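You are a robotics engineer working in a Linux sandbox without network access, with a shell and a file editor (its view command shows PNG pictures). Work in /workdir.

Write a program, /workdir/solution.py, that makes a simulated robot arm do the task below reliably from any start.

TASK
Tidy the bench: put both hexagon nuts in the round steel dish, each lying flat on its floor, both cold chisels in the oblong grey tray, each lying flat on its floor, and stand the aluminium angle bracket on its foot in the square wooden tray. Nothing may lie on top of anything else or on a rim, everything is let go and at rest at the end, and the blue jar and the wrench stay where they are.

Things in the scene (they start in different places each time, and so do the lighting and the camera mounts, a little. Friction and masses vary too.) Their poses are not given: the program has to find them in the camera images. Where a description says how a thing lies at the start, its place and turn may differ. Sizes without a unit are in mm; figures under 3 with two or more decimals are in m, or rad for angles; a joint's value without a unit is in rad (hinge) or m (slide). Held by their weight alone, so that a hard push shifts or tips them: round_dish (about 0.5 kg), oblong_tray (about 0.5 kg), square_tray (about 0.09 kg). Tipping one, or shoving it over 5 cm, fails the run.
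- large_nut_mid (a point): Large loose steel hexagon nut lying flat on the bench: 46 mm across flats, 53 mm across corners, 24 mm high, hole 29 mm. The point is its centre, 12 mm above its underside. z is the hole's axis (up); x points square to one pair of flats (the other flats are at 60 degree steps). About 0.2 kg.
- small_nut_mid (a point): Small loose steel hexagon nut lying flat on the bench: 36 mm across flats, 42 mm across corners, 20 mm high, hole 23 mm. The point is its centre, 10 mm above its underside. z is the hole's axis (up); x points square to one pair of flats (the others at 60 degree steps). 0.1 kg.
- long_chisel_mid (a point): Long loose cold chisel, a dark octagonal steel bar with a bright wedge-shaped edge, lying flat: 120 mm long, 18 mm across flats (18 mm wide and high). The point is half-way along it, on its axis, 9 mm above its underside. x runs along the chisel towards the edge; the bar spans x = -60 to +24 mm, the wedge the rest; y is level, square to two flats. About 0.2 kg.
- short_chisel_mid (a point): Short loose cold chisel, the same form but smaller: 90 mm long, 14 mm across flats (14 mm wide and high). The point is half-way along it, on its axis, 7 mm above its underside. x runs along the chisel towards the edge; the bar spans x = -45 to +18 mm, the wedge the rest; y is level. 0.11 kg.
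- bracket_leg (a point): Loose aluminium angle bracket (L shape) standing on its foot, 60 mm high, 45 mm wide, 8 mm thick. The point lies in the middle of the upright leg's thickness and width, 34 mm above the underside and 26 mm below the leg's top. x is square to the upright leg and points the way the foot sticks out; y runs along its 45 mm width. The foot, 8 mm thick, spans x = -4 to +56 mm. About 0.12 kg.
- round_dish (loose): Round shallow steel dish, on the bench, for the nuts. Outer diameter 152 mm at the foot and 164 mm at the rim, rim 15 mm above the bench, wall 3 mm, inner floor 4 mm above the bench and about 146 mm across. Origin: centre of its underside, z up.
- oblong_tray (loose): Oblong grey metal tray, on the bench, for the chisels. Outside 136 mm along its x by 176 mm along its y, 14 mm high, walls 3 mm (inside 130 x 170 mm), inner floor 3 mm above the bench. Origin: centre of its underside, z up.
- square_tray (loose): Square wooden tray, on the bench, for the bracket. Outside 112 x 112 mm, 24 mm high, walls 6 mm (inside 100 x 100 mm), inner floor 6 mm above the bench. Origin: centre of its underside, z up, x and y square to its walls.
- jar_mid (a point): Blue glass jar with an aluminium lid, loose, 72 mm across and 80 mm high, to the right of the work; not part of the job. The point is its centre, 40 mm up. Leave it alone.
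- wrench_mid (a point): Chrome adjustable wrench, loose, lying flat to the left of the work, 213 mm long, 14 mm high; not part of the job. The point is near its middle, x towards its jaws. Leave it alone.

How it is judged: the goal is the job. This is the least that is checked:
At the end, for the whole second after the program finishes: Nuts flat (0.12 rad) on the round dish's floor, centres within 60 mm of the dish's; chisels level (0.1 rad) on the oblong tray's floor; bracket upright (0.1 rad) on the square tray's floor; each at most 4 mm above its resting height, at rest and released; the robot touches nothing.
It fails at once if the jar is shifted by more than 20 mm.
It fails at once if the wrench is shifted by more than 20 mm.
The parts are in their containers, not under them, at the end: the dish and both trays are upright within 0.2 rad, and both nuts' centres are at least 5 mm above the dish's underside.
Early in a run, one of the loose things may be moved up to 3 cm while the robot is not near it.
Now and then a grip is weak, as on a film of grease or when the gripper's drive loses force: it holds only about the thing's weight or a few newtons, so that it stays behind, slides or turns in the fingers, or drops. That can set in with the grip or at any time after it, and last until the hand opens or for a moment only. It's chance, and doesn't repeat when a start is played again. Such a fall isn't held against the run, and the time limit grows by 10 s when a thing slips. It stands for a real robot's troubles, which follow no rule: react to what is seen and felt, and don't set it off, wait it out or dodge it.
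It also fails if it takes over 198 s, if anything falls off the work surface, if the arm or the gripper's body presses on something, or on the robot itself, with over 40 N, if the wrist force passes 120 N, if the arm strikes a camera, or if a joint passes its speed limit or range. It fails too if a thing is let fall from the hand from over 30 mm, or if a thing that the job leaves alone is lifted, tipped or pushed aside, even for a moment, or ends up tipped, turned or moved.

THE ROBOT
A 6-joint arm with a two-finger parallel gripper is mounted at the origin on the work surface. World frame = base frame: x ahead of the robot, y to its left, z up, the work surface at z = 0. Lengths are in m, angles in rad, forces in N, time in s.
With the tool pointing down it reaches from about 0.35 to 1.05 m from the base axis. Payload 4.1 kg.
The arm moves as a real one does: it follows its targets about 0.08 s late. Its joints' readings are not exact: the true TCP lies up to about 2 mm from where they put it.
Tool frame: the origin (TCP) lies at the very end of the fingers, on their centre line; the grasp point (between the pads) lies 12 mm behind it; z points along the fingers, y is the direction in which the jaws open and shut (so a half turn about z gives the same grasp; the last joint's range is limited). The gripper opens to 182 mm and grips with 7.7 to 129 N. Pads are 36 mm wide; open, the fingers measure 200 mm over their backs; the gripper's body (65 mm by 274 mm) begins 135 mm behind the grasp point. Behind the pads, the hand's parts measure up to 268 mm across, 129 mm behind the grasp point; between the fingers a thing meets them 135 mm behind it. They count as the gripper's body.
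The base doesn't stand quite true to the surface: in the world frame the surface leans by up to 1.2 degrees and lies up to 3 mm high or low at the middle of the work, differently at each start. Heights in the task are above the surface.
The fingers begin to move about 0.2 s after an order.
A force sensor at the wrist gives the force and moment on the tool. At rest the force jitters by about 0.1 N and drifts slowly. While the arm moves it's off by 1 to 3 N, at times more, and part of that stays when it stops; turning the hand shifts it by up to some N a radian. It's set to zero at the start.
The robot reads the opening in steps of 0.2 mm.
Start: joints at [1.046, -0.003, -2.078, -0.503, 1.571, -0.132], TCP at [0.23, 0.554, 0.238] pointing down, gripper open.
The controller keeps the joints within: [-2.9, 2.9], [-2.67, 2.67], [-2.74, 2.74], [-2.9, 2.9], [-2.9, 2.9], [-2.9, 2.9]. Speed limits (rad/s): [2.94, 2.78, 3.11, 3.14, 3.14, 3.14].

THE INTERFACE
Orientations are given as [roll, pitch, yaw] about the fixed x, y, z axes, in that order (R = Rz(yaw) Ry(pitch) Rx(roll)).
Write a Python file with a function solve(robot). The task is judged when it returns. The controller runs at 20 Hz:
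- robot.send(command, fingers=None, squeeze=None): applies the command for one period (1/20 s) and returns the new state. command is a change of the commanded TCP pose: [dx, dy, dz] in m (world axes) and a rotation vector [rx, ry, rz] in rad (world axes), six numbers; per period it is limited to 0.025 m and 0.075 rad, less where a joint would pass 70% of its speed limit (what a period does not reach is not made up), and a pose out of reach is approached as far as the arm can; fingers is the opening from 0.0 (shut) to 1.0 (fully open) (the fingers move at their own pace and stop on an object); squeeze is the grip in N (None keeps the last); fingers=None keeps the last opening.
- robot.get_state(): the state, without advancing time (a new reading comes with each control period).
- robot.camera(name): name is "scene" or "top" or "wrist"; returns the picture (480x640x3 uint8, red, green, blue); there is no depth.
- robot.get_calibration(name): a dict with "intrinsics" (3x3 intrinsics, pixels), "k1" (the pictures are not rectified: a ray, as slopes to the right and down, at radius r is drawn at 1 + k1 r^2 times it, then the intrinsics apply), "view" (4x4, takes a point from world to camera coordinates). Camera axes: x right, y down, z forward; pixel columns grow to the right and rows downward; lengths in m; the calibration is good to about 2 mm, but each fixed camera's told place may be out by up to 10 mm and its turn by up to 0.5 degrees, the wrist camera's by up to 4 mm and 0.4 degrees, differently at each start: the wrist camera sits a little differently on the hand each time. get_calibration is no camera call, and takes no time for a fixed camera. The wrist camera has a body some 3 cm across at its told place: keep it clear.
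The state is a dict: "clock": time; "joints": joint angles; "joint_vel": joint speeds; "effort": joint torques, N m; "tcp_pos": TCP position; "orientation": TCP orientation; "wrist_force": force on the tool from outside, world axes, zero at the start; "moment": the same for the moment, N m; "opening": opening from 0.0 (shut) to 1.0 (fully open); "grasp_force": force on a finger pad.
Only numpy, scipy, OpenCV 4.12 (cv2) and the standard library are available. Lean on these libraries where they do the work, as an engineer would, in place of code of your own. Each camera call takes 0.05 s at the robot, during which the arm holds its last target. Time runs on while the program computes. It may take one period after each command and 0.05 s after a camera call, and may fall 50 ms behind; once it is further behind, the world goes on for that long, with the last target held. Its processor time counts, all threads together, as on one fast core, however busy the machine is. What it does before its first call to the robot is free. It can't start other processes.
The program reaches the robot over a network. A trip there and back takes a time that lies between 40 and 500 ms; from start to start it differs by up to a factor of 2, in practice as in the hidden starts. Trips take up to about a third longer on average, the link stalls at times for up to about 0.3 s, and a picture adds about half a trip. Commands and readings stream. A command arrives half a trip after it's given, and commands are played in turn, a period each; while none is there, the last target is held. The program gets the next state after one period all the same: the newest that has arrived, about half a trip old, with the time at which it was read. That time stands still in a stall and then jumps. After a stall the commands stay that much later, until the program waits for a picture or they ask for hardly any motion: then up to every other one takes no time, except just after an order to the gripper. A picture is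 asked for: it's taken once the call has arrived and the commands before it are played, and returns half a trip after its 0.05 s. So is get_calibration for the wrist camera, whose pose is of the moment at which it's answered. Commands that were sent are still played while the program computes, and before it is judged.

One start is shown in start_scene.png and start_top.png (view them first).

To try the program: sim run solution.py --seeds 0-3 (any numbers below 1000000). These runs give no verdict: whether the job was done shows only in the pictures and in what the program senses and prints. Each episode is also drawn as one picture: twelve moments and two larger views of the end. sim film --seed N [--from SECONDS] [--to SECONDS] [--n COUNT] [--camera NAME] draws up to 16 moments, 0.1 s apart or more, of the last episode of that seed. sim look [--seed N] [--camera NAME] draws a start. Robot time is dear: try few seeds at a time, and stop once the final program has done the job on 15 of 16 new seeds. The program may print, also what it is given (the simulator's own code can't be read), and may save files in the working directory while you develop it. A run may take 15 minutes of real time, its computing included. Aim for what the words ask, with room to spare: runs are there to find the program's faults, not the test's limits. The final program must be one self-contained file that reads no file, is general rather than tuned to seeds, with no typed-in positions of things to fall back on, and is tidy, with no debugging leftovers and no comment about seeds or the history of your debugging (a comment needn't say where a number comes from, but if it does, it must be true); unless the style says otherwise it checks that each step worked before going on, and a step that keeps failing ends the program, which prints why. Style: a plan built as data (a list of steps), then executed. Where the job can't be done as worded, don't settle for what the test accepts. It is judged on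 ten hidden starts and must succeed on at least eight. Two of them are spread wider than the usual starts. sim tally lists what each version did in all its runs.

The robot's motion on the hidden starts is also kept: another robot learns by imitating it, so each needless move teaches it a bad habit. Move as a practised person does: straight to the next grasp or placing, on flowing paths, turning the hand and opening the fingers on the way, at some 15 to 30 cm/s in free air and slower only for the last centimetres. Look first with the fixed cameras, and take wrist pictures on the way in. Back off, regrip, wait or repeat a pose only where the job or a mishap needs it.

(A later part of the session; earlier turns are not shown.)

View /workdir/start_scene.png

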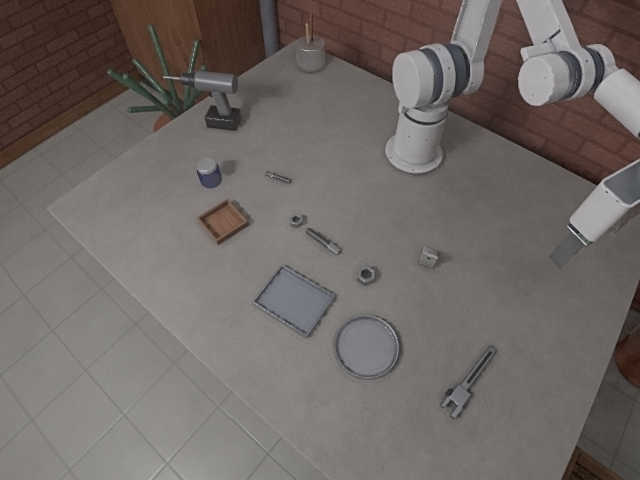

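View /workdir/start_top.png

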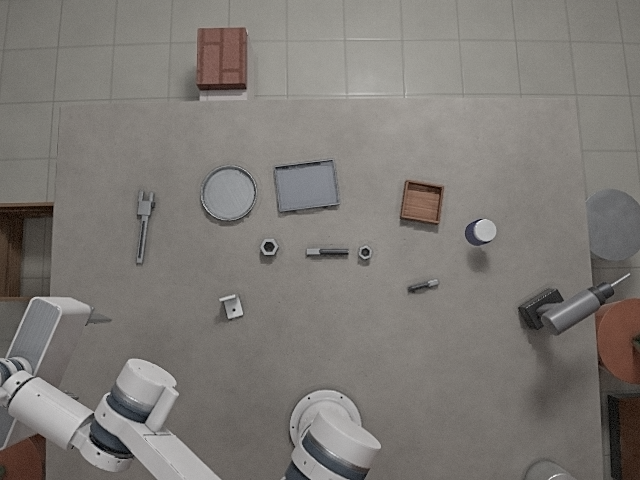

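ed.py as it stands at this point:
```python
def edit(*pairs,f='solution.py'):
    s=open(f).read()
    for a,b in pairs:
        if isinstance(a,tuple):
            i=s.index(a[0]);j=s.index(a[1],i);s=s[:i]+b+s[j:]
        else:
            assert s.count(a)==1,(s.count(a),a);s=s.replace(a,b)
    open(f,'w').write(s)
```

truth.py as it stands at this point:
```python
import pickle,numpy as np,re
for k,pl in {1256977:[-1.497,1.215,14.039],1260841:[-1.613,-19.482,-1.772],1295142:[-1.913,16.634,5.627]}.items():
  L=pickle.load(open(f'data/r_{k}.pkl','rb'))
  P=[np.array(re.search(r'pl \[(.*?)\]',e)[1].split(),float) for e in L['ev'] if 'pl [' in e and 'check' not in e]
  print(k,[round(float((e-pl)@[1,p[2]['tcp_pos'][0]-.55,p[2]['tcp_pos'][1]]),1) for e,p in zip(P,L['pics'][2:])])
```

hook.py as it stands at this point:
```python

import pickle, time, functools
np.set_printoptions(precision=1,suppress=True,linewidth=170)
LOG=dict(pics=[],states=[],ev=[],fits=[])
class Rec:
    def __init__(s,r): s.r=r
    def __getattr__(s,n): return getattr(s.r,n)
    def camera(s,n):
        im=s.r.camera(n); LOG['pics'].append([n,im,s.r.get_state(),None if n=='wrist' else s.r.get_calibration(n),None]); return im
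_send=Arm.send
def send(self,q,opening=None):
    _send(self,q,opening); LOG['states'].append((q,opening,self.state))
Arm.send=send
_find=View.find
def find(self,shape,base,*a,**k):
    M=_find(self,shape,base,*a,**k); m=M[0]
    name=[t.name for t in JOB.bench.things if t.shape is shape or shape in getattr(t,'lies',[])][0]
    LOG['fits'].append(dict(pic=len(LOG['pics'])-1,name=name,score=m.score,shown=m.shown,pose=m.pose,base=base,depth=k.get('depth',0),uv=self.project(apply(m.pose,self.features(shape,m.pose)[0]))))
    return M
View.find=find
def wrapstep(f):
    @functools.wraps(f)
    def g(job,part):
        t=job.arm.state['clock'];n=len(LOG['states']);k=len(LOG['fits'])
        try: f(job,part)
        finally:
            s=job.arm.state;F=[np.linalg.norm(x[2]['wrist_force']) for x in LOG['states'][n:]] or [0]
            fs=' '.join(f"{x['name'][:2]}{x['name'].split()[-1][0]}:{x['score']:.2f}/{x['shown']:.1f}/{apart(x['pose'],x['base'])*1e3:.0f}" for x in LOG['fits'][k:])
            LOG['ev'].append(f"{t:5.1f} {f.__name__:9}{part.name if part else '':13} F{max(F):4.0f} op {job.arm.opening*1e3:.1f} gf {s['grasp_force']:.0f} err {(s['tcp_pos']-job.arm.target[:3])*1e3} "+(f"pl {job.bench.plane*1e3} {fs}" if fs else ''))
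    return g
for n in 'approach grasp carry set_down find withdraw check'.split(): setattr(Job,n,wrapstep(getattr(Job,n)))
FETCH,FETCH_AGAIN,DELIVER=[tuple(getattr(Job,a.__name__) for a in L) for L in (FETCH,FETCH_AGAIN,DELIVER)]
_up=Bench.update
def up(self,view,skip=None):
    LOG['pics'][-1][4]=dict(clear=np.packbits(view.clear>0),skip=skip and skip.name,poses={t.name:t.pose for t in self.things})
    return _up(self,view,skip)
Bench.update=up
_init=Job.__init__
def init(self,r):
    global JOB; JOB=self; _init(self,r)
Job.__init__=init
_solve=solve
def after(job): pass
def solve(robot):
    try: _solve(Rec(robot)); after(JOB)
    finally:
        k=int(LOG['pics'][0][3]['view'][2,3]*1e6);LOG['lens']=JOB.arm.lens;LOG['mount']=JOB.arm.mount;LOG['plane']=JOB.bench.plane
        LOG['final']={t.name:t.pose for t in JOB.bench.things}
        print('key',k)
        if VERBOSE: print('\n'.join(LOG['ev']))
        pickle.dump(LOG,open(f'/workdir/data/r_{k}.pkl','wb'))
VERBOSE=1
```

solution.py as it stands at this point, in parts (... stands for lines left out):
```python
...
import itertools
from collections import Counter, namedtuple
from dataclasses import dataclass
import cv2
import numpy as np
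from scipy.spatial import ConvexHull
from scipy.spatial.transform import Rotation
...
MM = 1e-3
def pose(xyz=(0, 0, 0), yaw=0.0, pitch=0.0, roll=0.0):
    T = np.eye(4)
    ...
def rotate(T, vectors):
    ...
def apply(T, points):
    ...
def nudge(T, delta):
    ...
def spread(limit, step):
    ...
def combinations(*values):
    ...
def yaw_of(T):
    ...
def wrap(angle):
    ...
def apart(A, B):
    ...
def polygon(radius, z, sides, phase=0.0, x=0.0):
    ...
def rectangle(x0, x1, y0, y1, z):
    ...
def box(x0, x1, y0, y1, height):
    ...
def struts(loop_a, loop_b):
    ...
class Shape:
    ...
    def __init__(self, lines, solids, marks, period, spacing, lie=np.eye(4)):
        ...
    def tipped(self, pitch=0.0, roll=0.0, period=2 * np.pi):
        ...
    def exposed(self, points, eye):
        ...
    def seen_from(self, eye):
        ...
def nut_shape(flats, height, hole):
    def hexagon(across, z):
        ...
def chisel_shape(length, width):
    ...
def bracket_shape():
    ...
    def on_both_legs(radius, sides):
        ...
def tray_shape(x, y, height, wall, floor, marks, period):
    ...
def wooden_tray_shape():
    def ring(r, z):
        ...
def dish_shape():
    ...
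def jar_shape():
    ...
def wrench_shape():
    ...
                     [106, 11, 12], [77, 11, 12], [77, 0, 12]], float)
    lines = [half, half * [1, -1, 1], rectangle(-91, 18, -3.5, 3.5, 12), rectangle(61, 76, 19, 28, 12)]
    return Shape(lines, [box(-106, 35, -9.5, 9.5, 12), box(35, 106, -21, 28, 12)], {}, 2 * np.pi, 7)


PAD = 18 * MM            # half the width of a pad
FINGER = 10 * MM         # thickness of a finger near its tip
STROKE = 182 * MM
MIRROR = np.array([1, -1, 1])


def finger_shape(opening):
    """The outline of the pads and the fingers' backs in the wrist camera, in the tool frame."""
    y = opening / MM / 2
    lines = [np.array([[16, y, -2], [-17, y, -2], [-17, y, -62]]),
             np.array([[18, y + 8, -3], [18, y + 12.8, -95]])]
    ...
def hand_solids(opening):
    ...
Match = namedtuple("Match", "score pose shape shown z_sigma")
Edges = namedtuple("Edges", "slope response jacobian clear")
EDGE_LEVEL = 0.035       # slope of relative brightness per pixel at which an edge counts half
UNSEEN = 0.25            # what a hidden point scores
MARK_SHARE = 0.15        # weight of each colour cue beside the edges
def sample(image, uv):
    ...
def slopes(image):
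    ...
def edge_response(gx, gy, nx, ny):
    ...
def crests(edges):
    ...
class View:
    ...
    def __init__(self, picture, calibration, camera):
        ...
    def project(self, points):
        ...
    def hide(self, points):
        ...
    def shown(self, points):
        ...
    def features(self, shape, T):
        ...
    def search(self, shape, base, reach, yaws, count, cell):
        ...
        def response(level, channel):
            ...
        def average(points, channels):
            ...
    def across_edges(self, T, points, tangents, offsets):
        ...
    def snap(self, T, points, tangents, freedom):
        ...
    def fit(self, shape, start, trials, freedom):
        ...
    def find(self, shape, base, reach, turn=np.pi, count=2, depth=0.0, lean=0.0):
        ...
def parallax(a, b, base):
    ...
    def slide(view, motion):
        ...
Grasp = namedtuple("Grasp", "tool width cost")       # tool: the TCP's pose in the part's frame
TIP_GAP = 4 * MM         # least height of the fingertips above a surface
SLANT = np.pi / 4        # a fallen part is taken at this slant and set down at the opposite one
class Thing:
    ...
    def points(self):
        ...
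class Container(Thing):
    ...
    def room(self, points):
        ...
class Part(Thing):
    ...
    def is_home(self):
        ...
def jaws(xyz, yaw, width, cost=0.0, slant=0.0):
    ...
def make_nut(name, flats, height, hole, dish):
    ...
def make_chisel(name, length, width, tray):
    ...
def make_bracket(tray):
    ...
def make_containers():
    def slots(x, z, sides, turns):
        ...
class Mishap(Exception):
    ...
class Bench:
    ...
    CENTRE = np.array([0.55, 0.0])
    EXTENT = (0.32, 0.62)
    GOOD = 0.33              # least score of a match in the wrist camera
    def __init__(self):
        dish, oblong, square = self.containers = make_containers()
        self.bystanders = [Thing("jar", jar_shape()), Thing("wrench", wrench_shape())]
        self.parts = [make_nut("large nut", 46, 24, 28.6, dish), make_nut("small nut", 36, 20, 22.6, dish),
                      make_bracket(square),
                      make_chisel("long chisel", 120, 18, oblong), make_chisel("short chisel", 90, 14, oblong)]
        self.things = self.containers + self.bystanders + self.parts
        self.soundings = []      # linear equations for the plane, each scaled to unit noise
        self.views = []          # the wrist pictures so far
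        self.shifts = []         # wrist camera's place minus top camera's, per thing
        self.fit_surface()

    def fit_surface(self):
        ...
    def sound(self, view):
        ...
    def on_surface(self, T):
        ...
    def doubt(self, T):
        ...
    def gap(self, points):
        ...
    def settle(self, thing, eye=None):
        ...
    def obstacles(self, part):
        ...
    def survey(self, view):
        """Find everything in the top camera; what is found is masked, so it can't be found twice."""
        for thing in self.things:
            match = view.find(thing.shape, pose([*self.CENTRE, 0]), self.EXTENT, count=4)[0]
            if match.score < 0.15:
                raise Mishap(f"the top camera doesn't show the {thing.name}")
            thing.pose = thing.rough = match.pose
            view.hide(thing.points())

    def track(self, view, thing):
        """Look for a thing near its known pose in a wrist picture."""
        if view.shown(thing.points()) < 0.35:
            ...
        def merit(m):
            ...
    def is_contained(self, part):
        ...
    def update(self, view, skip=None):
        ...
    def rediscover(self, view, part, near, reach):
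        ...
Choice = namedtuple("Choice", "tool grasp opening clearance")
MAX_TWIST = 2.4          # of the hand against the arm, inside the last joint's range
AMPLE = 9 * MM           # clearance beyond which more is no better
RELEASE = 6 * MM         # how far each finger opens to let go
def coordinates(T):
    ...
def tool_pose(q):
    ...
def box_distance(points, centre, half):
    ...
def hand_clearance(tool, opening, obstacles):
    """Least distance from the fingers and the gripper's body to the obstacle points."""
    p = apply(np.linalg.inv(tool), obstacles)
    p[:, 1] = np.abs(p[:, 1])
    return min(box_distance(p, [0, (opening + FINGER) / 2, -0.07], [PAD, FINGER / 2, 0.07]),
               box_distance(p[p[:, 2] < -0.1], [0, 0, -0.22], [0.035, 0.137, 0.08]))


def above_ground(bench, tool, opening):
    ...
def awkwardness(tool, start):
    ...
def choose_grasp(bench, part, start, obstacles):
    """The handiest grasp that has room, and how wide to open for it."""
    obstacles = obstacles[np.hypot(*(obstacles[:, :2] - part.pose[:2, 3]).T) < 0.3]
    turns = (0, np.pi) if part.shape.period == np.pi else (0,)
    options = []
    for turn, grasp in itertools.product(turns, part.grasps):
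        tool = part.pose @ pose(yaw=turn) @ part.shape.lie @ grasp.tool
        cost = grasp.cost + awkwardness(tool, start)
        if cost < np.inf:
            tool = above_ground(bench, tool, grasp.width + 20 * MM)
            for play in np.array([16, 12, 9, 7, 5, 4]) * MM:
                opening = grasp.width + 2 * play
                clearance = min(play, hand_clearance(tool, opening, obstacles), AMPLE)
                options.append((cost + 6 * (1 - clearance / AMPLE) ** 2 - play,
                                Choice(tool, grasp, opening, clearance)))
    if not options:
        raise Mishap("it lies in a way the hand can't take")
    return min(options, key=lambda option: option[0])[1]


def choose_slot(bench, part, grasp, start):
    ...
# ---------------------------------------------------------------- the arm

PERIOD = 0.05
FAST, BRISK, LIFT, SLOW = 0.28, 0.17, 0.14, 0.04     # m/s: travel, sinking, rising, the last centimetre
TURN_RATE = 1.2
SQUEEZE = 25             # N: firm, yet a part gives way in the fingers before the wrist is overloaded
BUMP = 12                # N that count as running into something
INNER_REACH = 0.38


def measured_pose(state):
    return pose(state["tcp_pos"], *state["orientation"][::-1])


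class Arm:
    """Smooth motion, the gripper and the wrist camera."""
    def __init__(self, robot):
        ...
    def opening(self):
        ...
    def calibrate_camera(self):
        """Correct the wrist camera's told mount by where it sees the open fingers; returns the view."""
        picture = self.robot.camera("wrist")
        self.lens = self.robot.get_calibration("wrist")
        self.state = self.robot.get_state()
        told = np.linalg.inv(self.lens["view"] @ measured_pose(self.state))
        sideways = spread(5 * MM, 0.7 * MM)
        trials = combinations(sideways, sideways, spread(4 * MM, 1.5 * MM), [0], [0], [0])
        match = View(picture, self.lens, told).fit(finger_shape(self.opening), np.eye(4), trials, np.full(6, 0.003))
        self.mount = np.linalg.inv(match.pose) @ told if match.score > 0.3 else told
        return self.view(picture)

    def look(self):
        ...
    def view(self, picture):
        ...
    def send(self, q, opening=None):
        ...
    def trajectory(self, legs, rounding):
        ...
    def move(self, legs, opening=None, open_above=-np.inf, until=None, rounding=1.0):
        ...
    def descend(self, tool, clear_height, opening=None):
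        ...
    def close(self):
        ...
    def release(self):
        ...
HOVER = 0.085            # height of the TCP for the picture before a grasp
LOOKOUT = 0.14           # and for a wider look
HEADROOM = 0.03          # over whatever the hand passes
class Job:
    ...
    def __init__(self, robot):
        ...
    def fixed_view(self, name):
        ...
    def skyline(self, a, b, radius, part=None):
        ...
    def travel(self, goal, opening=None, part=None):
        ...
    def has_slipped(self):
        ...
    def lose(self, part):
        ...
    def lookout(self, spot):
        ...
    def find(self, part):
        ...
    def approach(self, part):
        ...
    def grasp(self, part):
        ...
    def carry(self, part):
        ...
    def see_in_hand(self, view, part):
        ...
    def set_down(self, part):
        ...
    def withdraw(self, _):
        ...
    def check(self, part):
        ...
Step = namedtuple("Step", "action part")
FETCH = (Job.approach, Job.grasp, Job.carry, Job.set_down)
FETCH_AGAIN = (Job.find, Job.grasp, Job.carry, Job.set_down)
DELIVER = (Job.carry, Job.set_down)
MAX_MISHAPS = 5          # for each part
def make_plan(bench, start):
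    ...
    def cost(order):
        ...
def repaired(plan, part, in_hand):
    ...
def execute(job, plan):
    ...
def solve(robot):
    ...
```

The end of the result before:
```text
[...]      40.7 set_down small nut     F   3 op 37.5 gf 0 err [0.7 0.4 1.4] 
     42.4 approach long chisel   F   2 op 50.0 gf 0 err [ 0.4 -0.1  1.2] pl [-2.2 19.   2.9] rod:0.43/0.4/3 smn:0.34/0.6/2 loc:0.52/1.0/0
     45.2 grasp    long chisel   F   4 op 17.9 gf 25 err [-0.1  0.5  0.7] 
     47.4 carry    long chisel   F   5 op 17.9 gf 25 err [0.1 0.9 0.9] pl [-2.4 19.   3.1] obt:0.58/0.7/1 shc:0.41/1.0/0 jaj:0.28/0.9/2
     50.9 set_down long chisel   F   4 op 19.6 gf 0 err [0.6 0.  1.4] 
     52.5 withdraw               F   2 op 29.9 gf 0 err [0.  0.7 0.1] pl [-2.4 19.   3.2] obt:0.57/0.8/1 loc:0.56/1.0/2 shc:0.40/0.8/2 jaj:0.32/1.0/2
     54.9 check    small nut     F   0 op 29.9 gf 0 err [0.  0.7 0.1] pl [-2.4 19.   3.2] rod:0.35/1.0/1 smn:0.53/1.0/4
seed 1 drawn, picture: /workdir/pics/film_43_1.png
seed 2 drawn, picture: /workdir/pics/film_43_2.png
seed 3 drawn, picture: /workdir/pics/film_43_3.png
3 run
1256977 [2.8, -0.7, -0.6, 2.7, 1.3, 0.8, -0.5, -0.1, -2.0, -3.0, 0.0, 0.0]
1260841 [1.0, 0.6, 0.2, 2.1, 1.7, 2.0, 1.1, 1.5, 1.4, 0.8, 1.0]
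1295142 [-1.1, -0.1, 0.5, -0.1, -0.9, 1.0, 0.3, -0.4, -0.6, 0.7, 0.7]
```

```bash
cd /workdir; cat > replay.py <<'E'
from solution import *
import solution as S,pickle,sys
np.set_printoptions(precision=1,suppress=True,linewidth=170)
TR={1256977:[-1.497,1.215,14.039],1260841:[-1.613,-19.482,-1.772],1295142:[-1.913,16.634,5.627]}
def replay(k,rot=(0,0,0)):
    L=pickle.load(open(f'data/r_{k}.pkl','rb'));B=Bench();M=nudge(np.eye(4),np.r_[0,0,0,rot]*MM)@L['mount'];out=[]
    for t in B.things:t.pose=t.rough=L['pics'][2][4]['poses'][t.name]
    for i,(n,im,s,c,x) in enumerate(L['pics']):
        if n!='wrist':continue
        T=measured_pose(s);v=View(im,L['lens'],T@M)
        if i==1:
            for b in hand_solids(.182):v.hide(apply(T,b))
            B.sound(v);continue
        if not x: continue
        v.clear=np.unpackbits(x['clear']).reshape(480,640).astype(np.float32)
        for t in B.things:t.pose=x['poses'][t.name]
        B.update(v,{t.name:t for t in B.things}.get(x['skip']));out.append((B.plane*1e3,s['tcp_pos']))
    return out
if __name__=='__main__':
  for rot in [(0,0,0),(4,0,0),(4,2,1.5),(7,2,1.5),(5,-1,1.5),(5,4,1.5)]:
    E=[]
    for k,pl in TR.items():
        o=replay(k,rot);e=np.array([(p-pl)@[1,x[0]-.55,x[1]] for p,x in o]);print('  ',e,o[-1][0]-pl);E+=list(e)
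    print(rot,np.sqrt(np.mean(np.square(E))))
E
OMP_NUM_THREADS=1 python3 replay.py
```

View /workdir/pics/film_43_2.png

```text
   [ 2.8 -0.6 -0.7  2.6  1.3  0.7 -0.5 -0.1 -2.1 -3.   0.1 -0. ] [-0.6  1.6 -5.2]
   [0.9 0.6 0.2 2.  1.7 2.  1.1 1.6 1.4 0.8 0.9] [ 0.5  1.1 -3. ]
   [-1.1 -0.   0.5 -0.1 -0.8  1.   0.3 -0.4 -0.6  0.7  0.6] [-0.5  2.4 -2.3]
(0, 0, 0) 1.2783379764363223
   [ 2.6 -0.4 -0.3  1.7  0.5  0.  -0.8 -0.3 -1.8 -2.  -0.4 -0.4] [-0.8  0.3 -3.3]
   [1.  0.6 0.9 1.1 1.3 1.3 0.8 1.  0.8 0.9 1. ] [ 0.5  2.  -1.2]
   [-1.1 -0.4 -0.2 -0.3 -0.5 -0.2 -0.2 -0.1 -0.6  0.2  0.1] [-0.4  3.4 -0.8]
(4, 0, 0) 0.968774934706641
   [ 2.7 -0.2 -0.3  1.3 -0.  -0.4 -0.8 -0.5 -1.3 -1.8 -0.4 -0.4] [-0.7  0.9 -2.5]
   [0.9 0.8 0.8 1.1 1.2 1.3 0.6 1.2 0.8 1.2 1.3] [ 0.5  3.4 -1.5]
   [-0.8 -0.3 -0.2 -0.1 -0.6 -0.1 -0.2  0.1 -0.6  0.4  0.3] [-0.3  4.6 -0.9]
(4, 2, 1.5) 0.9273033259414284
   [ 2.5 -0.1 -0.2  0.4 -0.5 -0.7 -0.8 -0.5 -1.  -0.7 -0.6 -0.6] [-0.6 -0.6 -0.9]
   [1.2 0.9 1.3 0.6 0.9 0.9 0.3 0.7 0.3 1.3 1.4] [0.6 4.3 0.3]
   [-0.7 -0.5 -0.7 -0.3 -0.4 -0.7 -0.4  0.3 -0.6  0.2  0.2] [-0.2  5.7 -0. ]
(7, 2, 1.5) 0.8231880100870598
   [ 2.6 -0.4 -0.3  1.   0.2 -0.2 -1.  -0.4 -1.9 -1.6 -0.7 -0.7] [-0.9 -0.8 -2.8]
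   [1.4 0.9 1.3 1.  1.3 1.  0.7 0.8 0.6 0.9 1. ] [ 0.6  2.3 -0.1]
   [-1.1 -0.5 -0.1 -0.3 -0.4 -0.1 -0.1 -0.1 -0.5  0.  -0.1] [-0.4  3.1 -0.3]
(5, -1, 1.5) 0.9362293653094689
   [ 2.7  0.  -0.4  1.2 -0.3 -0.6 -0.5 -0.6 -0.8 -1.5 -0.1 -0.1] [-0.4  1.7 -1.7]
   [1.  1.  0.9 1.3 1.3 1.3 0.4 1.3 0.7 1.4 1.5] [ 0.6  4.5 -1.2]
   [-0.5 -0.3 -0.6 -0.2 -0.7 -0.4 -0.3  0.2 -0.7  0.6  0.5] [-0.2  6.  -1. ]
(5, 4, 1.5) 0.9407554956763012
```

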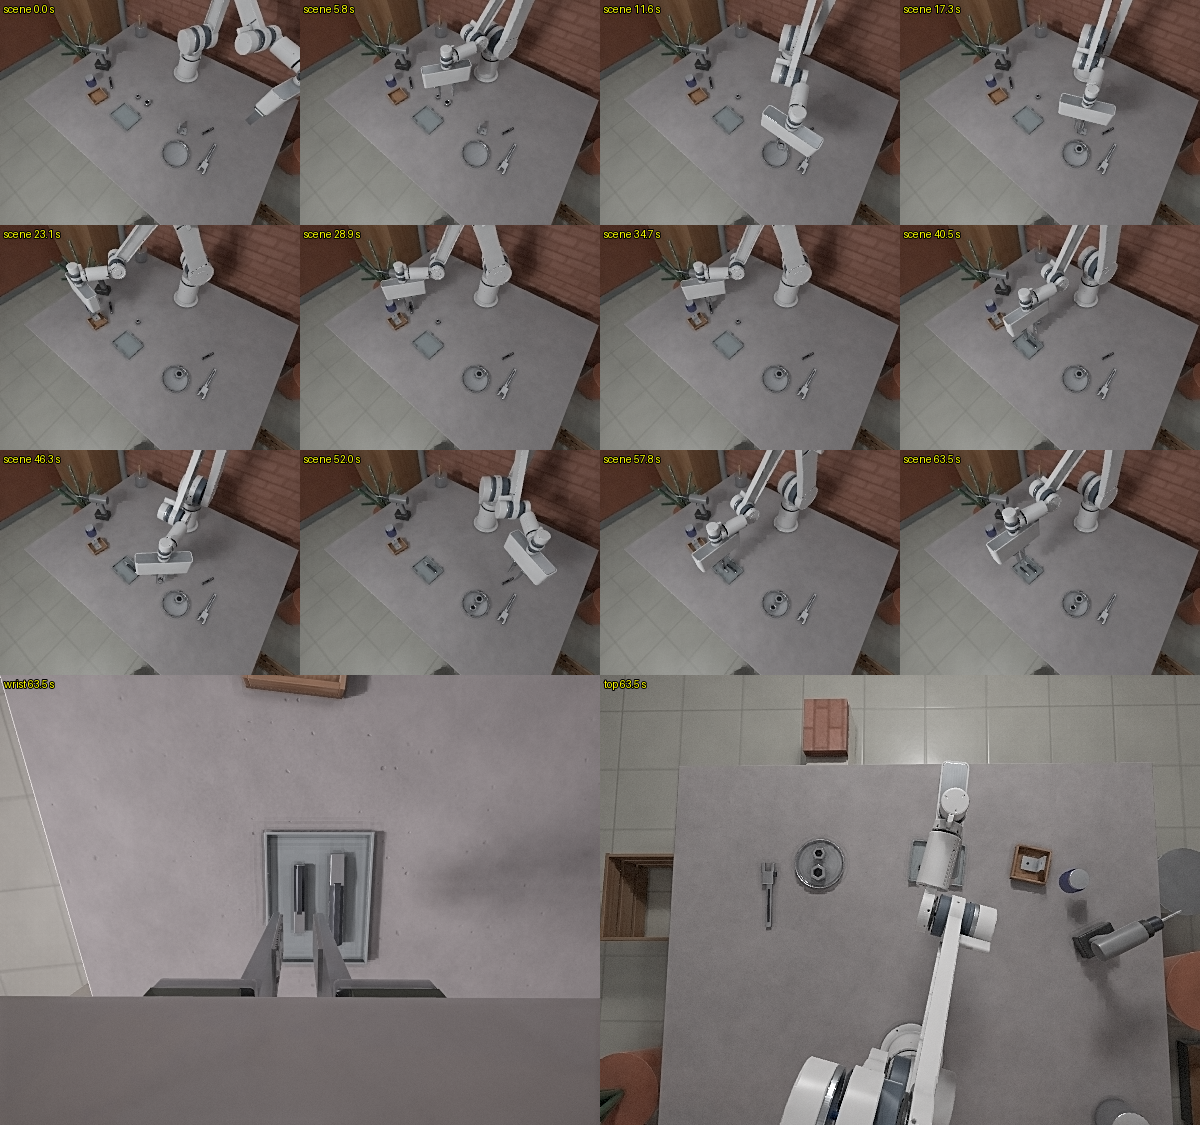

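```bash
cd /workdir; python3 - <<'E'
from ed import edit
edit(("        self.mount = np.linalg.inv(match.pose) @ told if match.score > 0.3 else told","        self.mount = pose(roll=CAMERA_ROLL) @ (np.linalg.inv(match.pose) @ told if match.score > 0.3 else told)"),
("INNER_REACH = 0.38\n","INNER_REACH = 0.38\nCAMERA_ROLL = 0.006      # of the wrist camera about the fingertips, calibrated against touches of the bench\n"),
("        self.shifts = []  ","        self.clutter = np.zeros((0, 3))      # places of dark things unknown, which may be tall\n        self.shifts = []  "),
('''            thing.pose = thing.rough = match.pose
            view.hide(thing.points())
''','''            thing.pose = thing.rough = match.pose
            view.hide(thing.points())
        grid = combinations(*(c + spread(e, 0.01) for c, e in zip(self.CENTRE, self.EXTENT)), [0])
        unknown = cv2.morphologyEx((view.grey < 0.55) * view.clear, cv2.MORPH_OPEN, np.ones((5, 5), np.uint8))
        self.clutter = grid[sample(unknown, view.project(grid)) > 0.5]
'''),
('''            tool = above_ground(bench, tool, grasp.width + 20 * MM)
''','''            tool = above_ground(bench, tool, grasp.width + 20 * MM)
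            cost += 60 * max(0, 0.05 - box_distance(apply(np.linalg.inv(tool), bench.clutter), 0, [*BODY, 1]))
'''),
("[0.035, 0.137, 0.08]","[*BODY, 0.08]"),
("STROKE = 182 * MM\n","STROKE = 182 * MM\nBODY = (0.035, 0.137)    # half sizes of the gripper's body\n"))
edit(("        if VERBOSE: print('\\n'.join(LOG['ev']))","        print('\\n'.join(e for e in LOG['ev'] if VERBOSE or 'find' in e or float(e.split(' F')[1][:4])>14))"),("VERBOSE=1","VERBOSE=0"),f='hook.py')
E
cat solution.py hook.py > dev.py; sim run dev.py --seeds 10-21 | cut -c1-260 | sed 's/(forces smoothed.*limit)//'
```

```text
seed 10: ran (55.06 s, 2.88 s of it while the program computed)
  peaks : {'wrist_N': 5.46, 'joint_speed': 0.33}
  printed:
    Done: every part was seen in its container.
    key 1281386
seed 11: ran (52.53 s, 2.87 s of it while the program computed)
  peaks : {'wrist_N': 5.13, 'joint_speed': 0.38}
  printed:
    Done: every part was seen in its container.
    key 1296580
seed 12: ran (61.71 s, 2.83 s of it while the program computed)
  peaks : {'wrist_N': 10.78, 'joint_speed': 0.43}
  printed:
    Done: every part was seen in its container.
    key 1260223
seed 13: ran (58.93 s, 2.97 s of it while the program computed)
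  peaks : {'wrist_N': 9.12, 'joint_speed': 0.49}
  printed:
    Done: every part was seen in its container.
    key 1299612
seed 14: ran (55.28 s, 2.94 s of it while the program computed)
  peaks : {'wrist_N': 7.09, 'joint_speed': 0.44}
  printed:
    Done: every part was seen in its container.
    key 1262357
seed 15: ran (52.78 s, 2.78 s of it while the program computed)
  peaks : {'wrist_N': 6.99, 'joint_speed': 0.49}
  printed:
    Done: every part was seen in its container.
    key 1283812
seed 16: ran (56.06 s, 2.98 s of it while the program computed)
  peaks : {'wrist_N': 5.87, 'joint_speed': 0.45}
  printed:
    Done: every part was seen in its container.
    key 1251990
seed 17: ran (70.61 s, 3.35 s of it while the program computed)
  peaks : {'wrist_N': 7.36, 'joint_speed': 0.35}
  printed:
    carry failed for the large nut: it slipped out of the fingers
    carry failed for the large nut: it slipped out of the fingers
    Done: every part was seen in its container.
    key 1287232
     49.5 find     large nut     F   3 op 90.0 gf 0 err [0.2 0.8 0.4] pl [ 0.7  4.3 13.6] obt:0.55/0.6/1 sqt:0.62/1.0/2 brb:0.47/1.0/1 loc:0.58/1.0/2 shc:0.44/0.6/3 lan:0.53/1.0/2 lan:0.13/1.0/4
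     55.4 find     large nut     F   2 op 90.0 gf 0 err [0.5 0.2 1.1] pl [ 0.6  4.4 13.6] obt:0.55/0.6/2 sqt:0.62/1.0/1 brb:0.49/1.0/0 loc:0.58/0.9/0 shc:0.39/0.5/2 lan:0.54/1.0/6 lan:0.11/1.0/6
seed 18: ran (61.0 s, 2.94 s of it while the program computed)
  peaks : {'wrist_N': 19.1, 'joint_speed': 0.33}
  printed:
    carry failed for the short chisel: it slipped out of the fingers
    Done: every part was seen in its container.
    key 1276098
     20.0 set_down large nut     F  19 op 47.6 gf 0 err [ 2.7  1.9 -0.1] 
     37.8 find     short chisel  F   2 op 90.0 gf 0 err [-0.3  0.1 -0. ] pl [ 3.  15.3  1.3] rod:0.59/0.8/1 lan:0.59/1.0/0 smn:0.61/1.0/0 wrw:0.45/1.0/6 shc:0.56/1.0/3
seed 19: ran (54.58 s, 2.78 s of it while the program computed)
  peaks : {'wrist_N': 10.04, 'joint_speed': 0.36}
  printed:
    the long chisel has shifted in the fingers
    Done: every part was seen in its container.
    key 1270473
seed 20: ran (58.58 s, 2.91 s of it while the program computed)
  peaks : {'wrist_N': 6.26, 'joint_speed': 0.29}
  printed:
    Done: every part was seen in its container.
    key 1292549
seed 21: ran (65.74 s, 3.09 s of it while the program computed)
  peaks : {'wrist_N': 6.23, 'joint_speed': 0.4}
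  printed:
    carry failed for the small nut: it slipped out of the fingers
    Done: every part was seen in its container.
    key 1318758
     19.6 find     small nut     F   3 op 90.0 gf 0 err [0.2 0.1 0.3] pl [ -0.1 -16.4 -15.3] rod:0.40/0.4/4 sqt:0.53/1.0/1 brb:0.58/1.0/1 lan:0.53/1.0/1 smn:0.53/1.0/3 smn:0.20/1.0/4
seed 10 drawn, picture: /workdir/pics/film_55_10.png
seed 11 drawn, picture: /workdir/pics/film_55_11.png
seed 12 drawn, picture: /workdir/pics/film_55_12.png
seed 13 drawn, picture: /workdir/pics/film_55_13.png
seed 14 drawn, picture: /workdir/pics/film_55_14.png
seed 15 drawn, picture: /workdir/pics/film_55_15.png
seed 16 drawn, picture: /workdir/pics/film_55_16.png
seed 17 drawn, picture: /workdir/pics/film_55_17.png
seed 18 drawn, picture: /workdir/pics/film_55_18.png
seed 19 drawn, picture: /workdir/pics/film_55_19.png
seed 20 drawn, picture: /workdir/pics/film_55_20.png
seed 21 drawn, picture: /workdir/pics/film_55_21.png
12 run
```

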